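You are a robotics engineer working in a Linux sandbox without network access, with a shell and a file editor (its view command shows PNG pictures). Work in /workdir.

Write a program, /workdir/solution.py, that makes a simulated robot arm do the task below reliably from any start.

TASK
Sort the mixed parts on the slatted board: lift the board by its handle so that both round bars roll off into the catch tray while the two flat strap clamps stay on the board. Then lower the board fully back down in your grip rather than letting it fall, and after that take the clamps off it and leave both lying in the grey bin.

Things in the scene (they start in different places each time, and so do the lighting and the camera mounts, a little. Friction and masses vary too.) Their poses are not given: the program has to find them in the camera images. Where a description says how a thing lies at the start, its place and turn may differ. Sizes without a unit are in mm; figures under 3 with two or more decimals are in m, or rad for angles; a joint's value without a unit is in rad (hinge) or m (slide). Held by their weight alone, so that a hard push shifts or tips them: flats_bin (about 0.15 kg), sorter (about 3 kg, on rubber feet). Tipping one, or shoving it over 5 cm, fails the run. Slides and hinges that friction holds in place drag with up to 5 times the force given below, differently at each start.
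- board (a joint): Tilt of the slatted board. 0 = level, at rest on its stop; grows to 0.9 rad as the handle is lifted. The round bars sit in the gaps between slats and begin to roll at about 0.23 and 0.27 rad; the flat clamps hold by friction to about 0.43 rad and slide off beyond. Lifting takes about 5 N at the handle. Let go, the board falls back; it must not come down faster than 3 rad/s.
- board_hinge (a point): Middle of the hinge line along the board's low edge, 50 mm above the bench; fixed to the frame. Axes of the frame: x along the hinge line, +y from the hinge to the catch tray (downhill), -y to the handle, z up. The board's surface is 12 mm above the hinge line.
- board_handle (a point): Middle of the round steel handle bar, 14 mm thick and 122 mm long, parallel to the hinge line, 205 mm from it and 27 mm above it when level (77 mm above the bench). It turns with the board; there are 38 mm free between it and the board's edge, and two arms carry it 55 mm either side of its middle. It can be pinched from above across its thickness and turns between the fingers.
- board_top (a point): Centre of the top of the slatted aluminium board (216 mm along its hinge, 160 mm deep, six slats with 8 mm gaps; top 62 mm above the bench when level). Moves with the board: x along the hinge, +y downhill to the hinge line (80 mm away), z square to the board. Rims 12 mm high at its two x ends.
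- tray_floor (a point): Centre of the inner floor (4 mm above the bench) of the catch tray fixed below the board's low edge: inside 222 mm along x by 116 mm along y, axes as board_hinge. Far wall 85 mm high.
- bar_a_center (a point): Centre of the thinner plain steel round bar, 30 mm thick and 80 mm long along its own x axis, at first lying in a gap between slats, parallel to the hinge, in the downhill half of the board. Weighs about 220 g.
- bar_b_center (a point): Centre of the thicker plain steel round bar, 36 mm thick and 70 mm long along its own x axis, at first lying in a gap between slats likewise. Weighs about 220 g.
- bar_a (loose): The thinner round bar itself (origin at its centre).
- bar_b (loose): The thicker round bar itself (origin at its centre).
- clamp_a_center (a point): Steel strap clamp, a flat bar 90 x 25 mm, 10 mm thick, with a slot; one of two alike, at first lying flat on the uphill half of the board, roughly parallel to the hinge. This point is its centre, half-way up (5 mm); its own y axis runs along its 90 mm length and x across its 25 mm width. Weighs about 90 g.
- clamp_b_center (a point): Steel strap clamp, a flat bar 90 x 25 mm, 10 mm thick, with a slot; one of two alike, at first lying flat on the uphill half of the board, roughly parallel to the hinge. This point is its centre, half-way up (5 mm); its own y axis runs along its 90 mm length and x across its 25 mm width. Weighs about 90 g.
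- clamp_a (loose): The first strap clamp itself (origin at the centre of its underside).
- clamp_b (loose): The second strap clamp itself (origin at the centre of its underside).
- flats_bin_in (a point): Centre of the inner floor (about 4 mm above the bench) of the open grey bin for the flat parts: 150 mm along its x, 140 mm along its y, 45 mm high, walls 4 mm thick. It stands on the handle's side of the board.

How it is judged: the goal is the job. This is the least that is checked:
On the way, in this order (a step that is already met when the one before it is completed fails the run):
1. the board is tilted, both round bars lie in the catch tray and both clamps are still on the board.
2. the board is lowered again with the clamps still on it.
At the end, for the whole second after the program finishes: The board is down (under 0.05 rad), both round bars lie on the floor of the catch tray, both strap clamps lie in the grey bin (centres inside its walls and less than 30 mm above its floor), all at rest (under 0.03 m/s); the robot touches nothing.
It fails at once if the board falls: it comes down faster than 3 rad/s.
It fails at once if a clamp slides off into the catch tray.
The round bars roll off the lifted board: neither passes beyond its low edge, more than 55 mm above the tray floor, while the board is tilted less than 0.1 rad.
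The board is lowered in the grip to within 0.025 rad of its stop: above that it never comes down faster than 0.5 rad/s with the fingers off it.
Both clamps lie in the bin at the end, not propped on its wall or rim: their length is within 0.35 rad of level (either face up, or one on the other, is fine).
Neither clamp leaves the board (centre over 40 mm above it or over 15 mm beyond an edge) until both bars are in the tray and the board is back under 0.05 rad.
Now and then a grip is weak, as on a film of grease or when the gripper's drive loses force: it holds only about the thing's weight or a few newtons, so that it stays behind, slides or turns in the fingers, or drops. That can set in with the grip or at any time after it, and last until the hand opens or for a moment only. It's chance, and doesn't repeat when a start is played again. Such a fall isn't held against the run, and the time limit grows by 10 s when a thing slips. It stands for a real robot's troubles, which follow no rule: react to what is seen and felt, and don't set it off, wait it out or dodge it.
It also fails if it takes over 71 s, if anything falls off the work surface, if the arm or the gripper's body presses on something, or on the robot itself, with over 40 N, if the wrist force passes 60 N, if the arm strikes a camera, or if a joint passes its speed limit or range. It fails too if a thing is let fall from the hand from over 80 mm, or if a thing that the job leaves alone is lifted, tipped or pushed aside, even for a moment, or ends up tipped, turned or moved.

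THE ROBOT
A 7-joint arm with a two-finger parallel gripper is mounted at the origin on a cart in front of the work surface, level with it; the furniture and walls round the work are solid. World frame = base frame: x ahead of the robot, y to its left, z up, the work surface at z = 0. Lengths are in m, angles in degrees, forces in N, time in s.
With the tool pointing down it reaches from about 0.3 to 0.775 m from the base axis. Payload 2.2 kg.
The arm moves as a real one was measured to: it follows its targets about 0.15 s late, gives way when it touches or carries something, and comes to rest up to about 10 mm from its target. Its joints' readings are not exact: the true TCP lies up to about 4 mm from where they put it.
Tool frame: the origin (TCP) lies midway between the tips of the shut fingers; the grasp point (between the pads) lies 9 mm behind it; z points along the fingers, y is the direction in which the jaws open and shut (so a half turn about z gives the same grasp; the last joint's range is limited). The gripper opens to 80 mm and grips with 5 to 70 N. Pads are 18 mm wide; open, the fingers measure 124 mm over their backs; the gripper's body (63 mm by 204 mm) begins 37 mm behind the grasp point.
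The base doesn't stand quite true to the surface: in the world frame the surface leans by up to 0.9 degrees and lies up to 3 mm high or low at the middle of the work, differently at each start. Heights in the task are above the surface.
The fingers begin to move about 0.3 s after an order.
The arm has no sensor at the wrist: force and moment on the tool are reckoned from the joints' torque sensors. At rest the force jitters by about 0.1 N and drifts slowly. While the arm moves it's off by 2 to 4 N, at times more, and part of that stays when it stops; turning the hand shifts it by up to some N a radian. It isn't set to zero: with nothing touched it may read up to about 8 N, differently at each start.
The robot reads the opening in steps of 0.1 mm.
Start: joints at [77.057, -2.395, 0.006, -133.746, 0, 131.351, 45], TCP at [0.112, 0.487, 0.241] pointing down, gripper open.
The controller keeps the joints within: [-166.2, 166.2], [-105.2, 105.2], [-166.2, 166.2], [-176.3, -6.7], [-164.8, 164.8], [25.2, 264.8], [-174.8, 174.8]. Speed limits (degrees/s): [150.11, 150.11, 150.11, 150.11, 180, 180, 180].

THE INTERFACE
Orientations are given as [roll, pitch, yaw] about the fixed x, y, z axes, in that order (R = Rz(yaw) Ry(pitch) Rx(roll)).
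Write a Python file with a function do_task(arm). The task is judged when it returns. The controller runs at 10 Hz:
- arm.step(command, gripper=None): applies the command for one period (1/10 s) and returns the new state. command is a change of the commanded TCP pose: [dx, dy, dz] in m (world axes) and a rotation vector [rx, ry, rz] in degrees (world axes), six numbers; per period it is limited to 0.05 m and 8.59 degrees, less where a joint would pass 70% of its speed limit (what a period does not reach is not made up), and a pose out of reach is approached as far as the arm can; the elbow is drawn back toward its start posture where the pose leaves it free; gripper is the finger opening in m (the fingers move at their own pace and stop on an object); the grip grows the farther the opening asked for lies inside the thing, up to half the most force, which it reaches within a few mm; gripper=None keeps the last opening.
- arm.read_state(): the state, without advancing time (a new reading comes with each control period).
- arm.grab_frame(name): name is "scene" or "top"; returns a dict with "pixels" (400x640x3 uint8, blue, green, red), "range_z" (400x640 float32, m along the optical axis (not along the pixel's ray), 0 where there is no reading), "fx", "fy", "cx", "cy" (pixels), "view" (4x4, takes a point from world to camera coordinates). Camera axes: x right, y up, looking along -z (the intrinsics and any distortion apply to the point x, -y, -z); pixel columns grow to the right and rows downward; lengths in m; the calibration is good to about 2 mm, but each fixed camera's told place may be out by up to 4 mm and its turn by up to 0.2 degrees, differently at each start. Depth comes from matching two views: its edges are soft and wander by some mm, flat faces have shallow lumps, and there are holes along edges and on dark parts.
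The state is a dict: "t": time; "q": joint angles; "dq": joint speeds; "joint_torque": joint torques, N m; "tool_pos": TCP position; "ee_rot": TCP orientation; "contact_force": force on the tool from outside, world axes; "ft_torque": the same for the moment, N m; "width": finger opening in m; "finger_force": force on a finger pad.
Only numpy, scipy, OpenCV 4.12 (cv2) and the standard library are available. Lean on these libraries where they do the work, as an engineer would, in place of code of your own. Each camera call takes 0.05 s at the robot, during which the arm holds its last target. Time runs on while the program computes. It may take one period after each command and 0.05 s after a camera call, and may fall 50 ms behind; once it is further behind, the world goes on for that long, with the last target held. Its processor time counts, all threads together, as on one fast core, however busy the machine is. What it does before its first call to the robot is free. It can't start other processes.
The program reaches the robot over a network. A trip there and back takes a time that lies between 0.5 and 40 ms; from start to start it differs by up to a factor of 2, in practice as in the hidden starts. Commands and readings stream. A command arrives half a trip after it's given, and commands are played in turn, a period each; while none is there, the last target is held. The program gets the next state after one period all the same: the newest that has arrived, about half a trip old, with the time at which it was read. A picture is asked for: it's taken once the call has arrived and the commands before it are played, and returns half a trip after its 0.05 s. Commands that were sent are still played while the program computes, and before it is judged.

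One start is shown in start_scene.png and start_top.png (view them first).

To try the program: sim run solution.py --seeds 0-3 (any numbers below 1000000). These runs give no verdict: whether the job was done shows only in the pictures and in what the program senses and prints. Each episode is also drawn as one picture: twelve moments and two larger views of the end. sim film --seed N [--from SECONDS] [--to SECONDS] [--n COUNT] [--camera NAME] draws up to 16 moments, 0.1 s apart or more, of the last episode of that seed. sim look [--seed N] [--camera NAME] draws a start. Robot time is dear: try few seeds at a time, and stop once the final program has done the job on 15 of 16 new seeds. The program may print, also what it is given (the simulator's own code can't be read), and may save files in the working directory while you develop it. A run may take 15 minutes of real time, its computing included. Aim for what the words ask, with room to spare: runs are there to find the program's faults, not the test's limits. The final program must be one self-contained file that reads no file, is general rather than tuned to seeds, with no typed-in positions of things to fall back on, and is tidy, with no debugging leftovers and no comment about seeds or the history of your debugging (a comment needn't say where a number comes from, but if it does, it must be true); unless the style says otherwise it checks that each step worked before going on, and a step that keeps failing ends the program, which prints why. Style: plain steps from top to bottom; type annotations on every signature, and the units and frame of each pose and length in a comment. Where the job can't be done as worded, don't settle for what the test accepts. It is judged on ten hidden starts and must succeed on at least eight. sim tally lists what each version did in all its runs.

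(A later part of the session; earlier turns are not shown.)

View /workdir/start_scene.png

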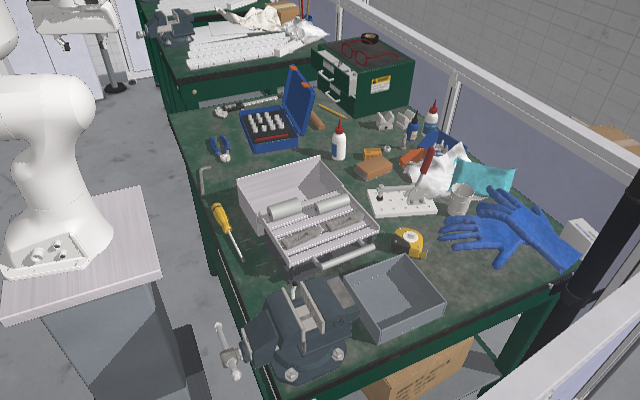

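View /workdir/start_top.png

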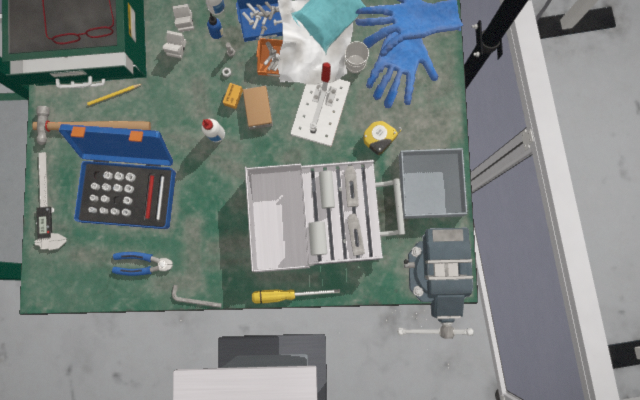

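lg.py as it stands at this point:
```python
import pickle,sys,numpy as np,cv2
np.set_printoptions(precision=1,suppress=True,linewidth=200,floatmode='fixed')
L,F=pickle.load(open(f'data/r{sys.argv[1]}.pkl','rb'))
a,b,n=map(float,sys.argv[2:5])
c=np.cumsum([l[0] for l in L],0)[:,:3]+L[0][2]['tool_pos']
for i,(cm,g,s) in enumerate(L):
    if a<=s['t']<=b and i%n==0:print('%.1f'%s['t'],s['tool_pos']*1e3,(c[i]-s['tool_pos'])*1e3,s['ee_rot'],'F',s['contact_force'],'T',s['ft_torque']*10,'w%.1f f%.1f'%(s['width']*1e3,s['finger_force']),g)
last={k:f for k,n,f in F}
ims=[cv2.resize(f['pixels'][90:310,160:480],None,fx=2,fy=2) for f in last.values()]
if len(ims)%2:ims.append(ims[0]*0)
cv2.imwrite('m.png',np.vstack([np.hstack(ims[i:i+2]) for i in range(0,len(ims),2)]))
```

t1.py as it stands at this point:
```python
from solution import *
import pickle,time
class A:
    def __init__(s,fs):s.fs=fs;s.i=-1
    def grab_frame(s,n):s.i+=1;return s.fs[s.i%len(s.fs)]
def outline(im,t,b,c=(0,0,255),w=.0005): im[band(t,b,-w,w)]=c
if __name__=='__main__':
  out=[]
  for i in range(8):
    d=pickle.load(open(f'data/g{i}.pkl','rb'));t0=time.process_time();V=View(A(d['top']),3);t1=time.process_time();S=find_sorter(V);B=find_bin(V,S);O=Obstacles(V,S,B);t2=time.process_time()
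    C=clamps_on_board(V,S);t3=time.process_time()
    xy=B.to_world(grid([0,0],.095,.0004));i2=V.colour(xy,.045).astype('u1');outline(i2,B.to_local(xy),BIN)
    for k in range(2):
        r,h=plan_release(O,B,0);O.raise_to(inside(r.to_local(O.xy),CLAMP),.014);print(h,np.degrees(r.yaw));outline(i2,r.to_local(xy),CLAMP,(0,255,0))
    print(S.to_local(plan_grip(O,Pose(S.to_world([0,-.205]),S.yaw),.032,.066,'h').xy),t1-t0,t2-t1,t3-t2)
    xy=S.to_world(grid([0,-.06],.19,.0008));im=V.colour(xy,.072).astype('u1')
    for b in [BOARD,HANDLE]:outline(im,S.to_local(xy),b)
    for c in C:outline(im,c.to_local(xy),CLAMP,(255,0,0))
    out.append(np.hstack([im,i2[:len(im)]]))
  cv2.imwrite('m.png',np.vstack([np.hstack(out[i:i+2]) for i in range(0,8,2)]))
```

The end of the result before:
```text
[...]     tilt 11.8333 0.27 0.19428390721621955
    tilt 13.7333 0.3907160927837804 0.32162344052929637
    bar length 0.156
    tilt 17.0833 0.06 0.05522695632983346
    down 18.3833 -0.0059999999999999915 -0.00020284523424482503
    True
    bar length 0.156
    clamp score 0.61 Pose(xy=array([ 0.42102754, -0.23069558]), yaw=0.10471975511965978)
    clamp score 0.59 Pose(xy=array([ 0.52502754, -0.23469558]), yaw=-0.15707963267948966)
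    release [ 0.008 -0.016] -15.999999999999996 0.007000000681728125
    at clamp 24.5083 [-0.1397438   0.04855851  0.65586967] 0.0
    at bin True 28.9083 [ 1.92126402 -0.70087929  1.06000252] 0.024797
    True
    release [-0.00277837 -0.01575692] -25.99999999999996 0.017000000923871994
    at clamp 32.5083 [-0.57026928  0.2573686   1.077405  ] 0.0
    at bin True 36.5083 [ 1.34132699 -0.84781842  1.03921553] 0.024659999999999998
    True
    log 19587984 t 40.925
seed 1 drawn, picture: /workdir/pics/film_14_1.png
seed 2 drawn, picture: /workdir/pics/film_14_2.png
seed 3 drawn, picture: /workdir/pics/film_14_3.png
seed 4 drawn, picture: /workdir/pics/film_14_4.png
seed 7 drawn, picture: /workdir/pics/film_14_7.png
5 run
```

```bash
cd /workdir; python3 lg.py 17214520 4 19.5 2 | cut -c1-150; cat > t2.py <<'E'
from t1 import *
import sys
out=[]
for k in sys.argv[1:]:
    L,F=pickle.load(open(f'data/r{k}.pkl','rb'))
    G={}
    for n,c,f in F:G.setdefault(n,[]).append(f)
    G=list(G.values())
    V=View(A(G[0]),4);S=find_sorter(V);B=find_bin(V,S);W=View(A(G[-1]),3,V.plane)
    xy=grid(S.to_world([0,-.22]),.26,.0014)
    a,b=V.colour(xy,.014),W.colour(xy,.014)
    f=lambda a:cv2.cvtColor(np.clip(a*255,0,255).astype('u1'),cv2.COLOR_GRAY2BGR)
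    out.append(np.hstack([b.astype('u1'),np.clip(128+4*(b-a),0,255).astype('u1'),f((W.height(xy)-V.height(xy))/.03+.3),V.colour(xy,.014).astype('u1')]))
cv2.imwrite('m2.png',np.vstack(out))
E
python3 t2.py 16974289 17798029 16488901 17214520 17366014 19587984
```

View /workdir/m2.png

```text
4.2 [ 501.5 -282.2  222.8] [ 1.7 -3.8 -0.5] [178.7  -0.3   1.1] F [ 2.0 -1.3  0.1] T [-0.9 -1.4 -0.3] w0.4 f0.0 0.0
4.4 [ 500.2 -285.2  221.1] [  3.0  -0.8 -18.8] [179.1  -0.3   0.7] F [ 0.1 -2.1  1.7] T [-1.1 -0.4 -0.9] w0.4 f0.0 None
4.6 [ 497.9 -282.1  200.6] [  5.3  -3.9 -38.3] [179.7   1.1   0.7] F [ 1.3 -2.0  2.6] T [-1.3 -1.7 -0.8] w0.4 f0.0 None
4.8 [ 497.0 -282.0  157.6] [  6.2  -4.0 -15.3] [179.8   1.9   0.6] F [ 0.9 -1.4 -0.2] T [-0.9 -1.5 -0.4] w0.4 f0.0 None
5.0 [ 498.7 -283.6  134.7] [  6.9  -3.8 -14.0] [179.6   1.7   0.7] F [-0.0 -1.1 -1.4] T [-0.4  0.0 -0.5] w0.4 f0.0 None
5.2 [ 500.6 -284.7  120.5] [  6.5  -3.5 -14.7] [179.8   1.0   0.7] F [ 2.8 -0.9 -1.5] T [-0.4 -1.6 -0.1] w0.4 f0.0 None
5.4 [ 501.5 -285.4  104.8] [ 6.5 -3.3 -7.8] [179.9   0.6   0.9] F [ 2.2 -2.1 -0.1] T [-1.1 -1.7 -0.7] w0.4 f0.0 None
5.6 [ 502.6 -285.5   97.0] [ 5.9 -3.4 -3.2] [-180.0    0.2    0.9] F [ 3.3 -1.1  0.1] T [-0.5 -2.4 -0.2] w0.4 f0.0 None
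5.8 [ 503.7 -285.3   95.4] [ 5.0 -3.8 -3.6] [-179.7   -0.2    0.8] F [ 4.1 -1.5  0.7] T [-1.1 -2.8 -0.3] w0.4 f0.0 None
6.0 [ 504.1 -284.9   94.0] [ 4.3 -4.5 -4.2] [-179.4   -0.5    0.7] F [ 3.7 -1.3  0.4] T [-0.8 -2.5 -0.2] w0.4 f0.0 None
6.2 [ 504.3 -284.6   91.7] [ 3.7 -5.2 -3.9] [-179.2   -0.6    0.6] F [3.4 0.2 0.9] T [ 0.0 -2.6  0.3] w0.4 f0.0 None
6.4 [ 504.0 -285.0   89.7] [ 3.6 -5.4 -3.9] [-179.3   -0.6    0.9] F [ 3.6 -0.1  1.2] T [-0.1 -2.5  0.3] w0.4 f0.0 None
6.6 [ 503.4 -285.6   87.8] [ 3.9 -5.1 -4.0] [-179.4   -0.4    1.4] F [2.7 0.3 2.3] T [ 0.0 -2.7  0.2] w0.4 f0.0 None
6.8 [ 503.1 -286.0   85.8] [ 4.2 -4.9 -4.0] [-179.6   -0.3    1.9] F [ 2.4 -0.1  2.7] T [-0.2 -2.7  0.1] w0.4 f0.0 None
7.0 [ 502.9 -286.0   83.8] [ 4.4 -4.9 -4.0] [-179.7   -0.2    1.8] F [ 1.6 -0.4  2.2] T [-0.5 -1.9 -0.1] w0.4 f0.0 None
7.2 [ 502.9 -285.9   82.3] [ 4.5 -4.9 -4.5] [-179.9   -0.1    1.6] F [ 0.1 -0.5  5.0] T [ 1.0  1.2 -0.4] w0.4 f1.4 None
7.4 [ 503.0 -286.0   82.2] [ 4.4 -4.9  4.6] [-179.9   -0.0    1.4] F [-1.9  0.4  6.6] T [ 3.5  5.3 -0.4] w0.4 f2.4 None
7.6 [ 506.7 -288.5   85.5] [ 0.8 -2.4 10.3] [179.7  -0.4   1.4] F [ 2.3 -2.9  0.4] T [-1.7 -1.7 -0.9] w0.4 f0.0 None
7.8 [ 509.8 -290.3   91.2] [-2.3 -0.5  4.6] [179.3  -0.9   1.4] F [ 2.1 -1.0  0.1] T [-0.4 -1.1 -0.1] w0.4 f0.0 0.036
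8.0 [ 510.0 -290.4   91.6] [-2.5 -0.5  4.2] [179.3  -0.9   1.4] F [ 2.2 -1.1 -0.4] T [-0.3 -1.1 -0.5] w5.2 f0.0 0.036
8.2 [ 509.9 -290.3   91.4] [-3.7  0.4 -1.2] [179.3  -0.9   1.4] F [ 2.1 -1.5 -0.1] T [-0.5 -1.2 -0.3] w24.4 f0.0 None
8.4 [ 506.8 -288.3   88.4] [-3.3 -0.0 -9.4] [179.6  -0.6   1.3] F [ 2.8 -2.1  0.5] T [-1.2 -2.0 -0.5] w35.8 f0.0 None
8.6 [ 500.9 -284.7   79.5] [ 1.8 -3.1 -9.8] [-179.8    0.3    1.2] F [ 2.6 -0.4 -1.5] T [-0.1 -1.2 -0.0] w36.0 f0.0 None
8.8 [ 499.2 -283.8   70.4] [ 4.8 -4.6 -6.2] [-179.6    0.6    1.1] F [ 1.5  0.0 -0.2] T [ 0.1 -1.2  0.1] w36.0 f0.0 None
9.0 [ 499.6 -284.0   65.5] [ 5.9 -5.3 -3.7] [-179.8    0.4    1.1] F [ 2.4 -0.1 -0.1] T [ 0.0 -1.5  0.0] w36.0 f0.0 None
9.2 [ 500.7 -284.5   64.1] [ 6.2 -5.5 -4.3] [-179.9    0.2    1.0] F [ 1.4 -0.2 -0.1] T [-0.1 -1.0 -0.0] w36.0 f0.0 None
9.4 [ 501.7 -285.2   62.7] [ 5.2 -4.9 -2.9] [-180.0    0.1    1.0] F [ 0.6 -0.2 -0.3] T [ 0.0 -0.4 -0.0] w36.0 f0.0 0.0
9.6 [ 502.0 -285.4   62.3] [ 4.8 -4.7 -2.5] [-180.0    0.1    1.0] F [ 0.8 -0.3  0.1] T [ 0.1 -0.6 -0.1] w31.2 f0.0 0.0
9.8 [ 502.9 -283.2   61.9] [ 4.0 -6.8 -2.1] [-179.9    0.1    1.2] F [-3.4 -0.7  3.5] T [-1.7  9.4  0.9] w13.3 f34.9 None
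10.0 [ 502.8 -283.3   61.9] [ 4.1 -6.7 -1.6] [-179.9    0.1    1.2] F [-2.1  3.0  4.4] T [6.9 5.7 0.2] w13.2 f34.8 None
10.2 [ 502.8 -283.3   61.9] [ 4.0 -6.1  2.1] [-179.9    0.1    1.2] F [-2.5  3.2  5.1] T [7.4 6.7 0.5] w13.2 f34.8 None
10.4 [ 502.9 -283.4   62.0] [ 3.9 -4.9  8.8] [-179.9    0.1    1.2] F [-2.8  2.4  0.6] T [5.9 6.9 0.3] w13.2 f34.8 None
10.6 [ 503.1 -283.4   62.4] [ 3.7 -3.0 17.4] [180.0   0.2   1.2] F [-3.6  2.3 -5.0] T [4.6 8.2 0.4] w13.2 f34.8 None
10.8 [ 503.2 -283.0   66.1] [ 3.6 -0.9 23.6] [179.9   0.1   1.2] F [-5.6  1.9 -6.5] T [ 3.5 13.8  0.2] w13.2 f34.8 None
11.0 [ 502.9 -281.4   76.0] [ 3.8  0.4 23.1] [179.8   0.2   1.2] F [-5.5  1.9 -6.4] T [ 2.2 13.9  1.0] w13.2 f34.9 None
11.2 [ 502.7 -279.2   86.3] [ 4.0  1.0 20.5] [179.8   0.1   1.3] F [-4.7  0.7 -6.0] T [-0.4 13.3  0.6] w13.2 f34.9 None
11.4 [ 502.5 -277.2   93.8] [ 4.1  1.1 18.0] [179.8   0.1   1.3] F [-5.5 -0.2 -6.8] T [-1.0 14.0  0.6] w13.2 f34.9 None
11.6 [ 502.4 -275.9   98.5] [ 4.2  0.5 15.0] [179.8   0.0   1.3] F [-6.1 -0.2 -7.2] T [-1.4 14.2  0.4] w13.2 f34.9 None
11.8 [ 502.3 -275.4   99.9] [ 4.3 -0.0 13.6] [179.7   0.0   1.3] F [-5.9 -0.5 -7.1] T [-2.0 13.9  0.6] w13.2 f34.9 None
12.0 [ 502.3 -275.4   99.9] [ 4.3  0.1 13.8] [179.7   0.0   1.3] F [-5.7 -0.5 -7.2] T [-2.1 13.9  0.6] w13.2 f34.9 None
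12.2 [ 502.3 -275.4  100.0] [ 4.3  0.8 15.5] [179.7   0.0   1.3] F [-6.0 -0.6 -7.5] T [-2.6 14.3  0.4] w13.2 f34.9 None
12.4 [ 502.3 -275.0  101.3] [ 4.2  1.9 17.5] [179.7   0.1   1.3] F [-6.1 -1.2 -7.1] T [-4.1 14.5  0.3] w13.2 f34.9 None
12.6 [ 502.2 -273.7  105.2] [ 4.3  2.6 17.8] [179.7   0.1   1.3] F [-5.6  0.1 -7.9] T [-3.4 14.9  0.9] w13.2 f34.9 None
12.8 [ 502.1 -272.1  110.0] [ 4.4  3.3 17.6] [179.7   0.1   1.3] F [-7.3 -1.2 -6.1] T [-2.9 15.5  0.5] w13.2 f34.9 None
13.0 [ 502.0 -270.3  114.7] [ 4.5  3.7 17.0] [179.7   0.1   1.2] F [-6.0 -1.6 -7.3] T [-3.8 15.8  0.9] w13.2 f34.9 None
13.2 [ 501.9 -268.6  119.0] [ 4.5  3.7 15.9] [179.7   0.0   1.2] F [-6.5 -1.6 -6.2] T [-4.6 15.6  0.6] w13.2 f34.9 None
13.4 [ 501.9 -267.0  122.8] [ 4.5  3.1 13.8] [179.7   0.0   1.3] F [-5.3 -1.8 -5.8] T [-2.8 15.2  1.2] w13.2 f35.0 None
13.6 [ 501.8 -266.0  125.1] [ 4.6  2.2 11.7] [179.8  -0.0   1.3] F [-4.9 -1.3 -5.8] T [-3.6 13.9  1.4] w13.2 f35.0 None
13.8 [ 501.8 -265.9  125.1] [ 4.6  2.1 11.6] [179.8  -0.0   1.3] F [-5.3 -1.3 -4.7] T [-2.9 14.5  1.5] w13.2 f35.0 None
14.0 [ 501.9 -265.7  125.6] [ 4.5  1.9 11.1] [179.8  -0.0   1.3] F [-5.5 -0.8 -4.5] T [-1.4 14.3  1.5] w13.2 f35.0 None
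14.2 [ 501.9 -265.6  125.8] [ 4.5  1.8 10.9] [179.8  -0.0   1.3] F [-5.5 -0.4 -4.3] T [-1.2 14.1  1.8] w13.2 f35.0 None
14.4 [ 501.9 -265.6  125.8] [ 4.5  1.8 10.9] [179.8  -0.0   1.3] F [-5.3 -0.4 -4.4] T [-1.1 14.2  1.6] w13.2 f35.0 None
14.6 [ 501.9 -265.6  125.8] [ 4.5  1.8 10.9] [179.8  -0.0   1.3] F [-5.4 -0.4 -4.4] T [-1.1 14.3  1.5] w13.2 f35.0 None
14.9 [ 501.9 -265.6  125.8] [4.5 1.0 9.6] [179.8  -0.0   1.3] F [-5.5 -0.5 -4.4] T [-1.2 14.3  1.9] w13.2 f35.0 None
15.1 [ 501.9 -265.6  125.8] [ 4.6 -1.2  5.7] [179.8  -0.0   1.3] F [-4.6 -0.5 -3.9] T [-0.9 12.4  1.6] w13.2 f35.0 None
15.3 [ 501.7 -265.7  125.7] [ 4.8 -4.4 -0.4] [179.8  -0.0   1.3] F [-1.6  0.4 -3.9] T [0.7 6.0 1.7] w13.2 f35.0 None
15.5 [ 501.5 -266.2  124.3] [ 5.1 -7.6 -7.1] [179.8   0.1   1.2] F [ 3.1 -0.6 -3.1] T [-0.1 -3.1  1.6] w13.2 f35.0 None
15.7 [ 501.6 -269.2  117.6] [ 5.0 -8.6 -9.7] [179.8   0.2   1.0] F [ 5.9 -1.0 -0.1] T [ 3.4 -6.7  2.3] w13.2 f35.1 None
15.9 [ 501.8 -273.0  108.0] [ 4.9 -8.3 -9.8] [179.8   0.2   0.7] F [ 4.6 -1.8  1.7] T [ 2.5 -7.0  1.6] w13.2 f35.0 None
16.1 [ 502.0 -276.3   98.1] [ 4.8 -7.7 -9.1] [179.8   0.2   0.4] F [ 2.6 -2.6 -0.3] T [ 2.1 -5.0  1.4] w13.2 f35.0 None
16.3 [ 502.2 -278.9   88.9] [ 4.6 -7.2 -7.8] [179.7   0.3   0.3] F [ 3.3 -1.6 -0.0] T [ 2.3 -5.4  2.2] w13.3 f35.0 None
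16.5 [ 502.4 -280.7   81.3] [ 4.5 -6.7 -5.9] [179.7   0.3   0.2] F [ 2.1 -1.6 -0.2] T [ 2.6 -4.5  1.8] w13.3 f35.0 None
16.7 [ 502.5 -281.8   76.0] [ 4.3 -6.2 -3.6] [179.7   0.3   0.2] F [ 1.6 -1.7 -1.3] T [ 2.0 -3.5  1.8] w13.3 f35.0 None
16.9 [ 502.6 -282.2   73.5] [ 4.3 -5.9 -1.4] [179.8   0.4   0.2] F [ 0.3 -0.8 -1.2] T [ 3.9 -2.6  2.1] w13.3 f35.0 None
17.1 [ 502.6 -282.2   73.3] [ 4.3 -5.8 -1.3] [179.8   0.4   0.2] F [ 0.2 -0.7 -1.1] T [ 3.8 -2.2  2.2] w13.3 f35.0 None
17.3 [ 502.5 -282.2   73.2] [ 4.3 -6.3 -3.6] [179.8   0.4   0.2] F [ 0.5 -0.6 -0.6] T [ 4.2 -2.8  2.0] w13.3 f35.0 None
17.5 [ 502.6 -282.5   71.4] [ 4.3 -6.4 -4.2] [179.8   0.3   0.2] F [ 1.1 -0.3 -1.4] T [ 3.6 -3.2  2.2] w13.3 f35.0 None
17.7 [ 502.6 -283.0   68.4] [ 4.2 -6.4 -3.7] [179.8   0.3   0.2] F [ 2.3 -0.1 -0.6] T [ 3.7 -4.2  2.6] w13.3 f35.0 None
17.9 [ 502.7 -283.3   66.0] [ 4.2 -6.4 -3.7] [179.8   0.4   0.2] F [3.0 0.5 0.1] T [ 4.9 -5.1  2.7] w13.3 f35.0 None
18.1 [ 502.7 -283.4   65.6] [ 4.1 -6.7 -5.8] [179.8   0.4   0.2] F [-0.5  2.3  5.3] T [7.7 2.2 2.6] w13.3 f35.0 None
18.3 [ 502.7 -283.4   65.6] [ 4.1 -7.0 -8.3] [179.8   0.4   0.2] F [-0.3  2.5  6.3] T [7.9 2.1 2.4] w13.3 f35.0 None
18.5 [ 502.7 -283.4   65.5] [ 4.2 -7.1 -9.4] [179.8   0.4   0.2] F [-0.3  2.6  8.3] T [8.5 2.6 2.3] w13.3 f35.0 None
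18.7 [ 502.7 -283.4   65.5] [ 4.2 -7.1 -9.4] [179.8   0.4   0.2] F [-0.2  2.7  8.2] T [8.6 2.5 2.5] w13.3 f35.0 0.036
18.9 [ 502.7 -283.4   65.5] [ 4.2 -7.1 -9.4] [179.8   0.3   0.2] F [-0.3  2.7  8.3] T [8.6 2.7 2.6] w13.3 f35.0 0.036
19.1 [ 501.3 -284.9   60.1] [ 5.6 -5.6 -3.9] [179.8   0.4   0.1] F [ 1.2 -0.9  0.7] T [-0.6 -1.2 -0.2] w27.3 f0.0 0.036
19.3 [ 501.9 -286.1   57.6] [ 5.0 -4.4  3.4] [179.8   0.3  -0.0] F [ 1.1 -1.6  1.5] T [-0.9 -1.3 -0.5] w35.9 f0.0 None
```

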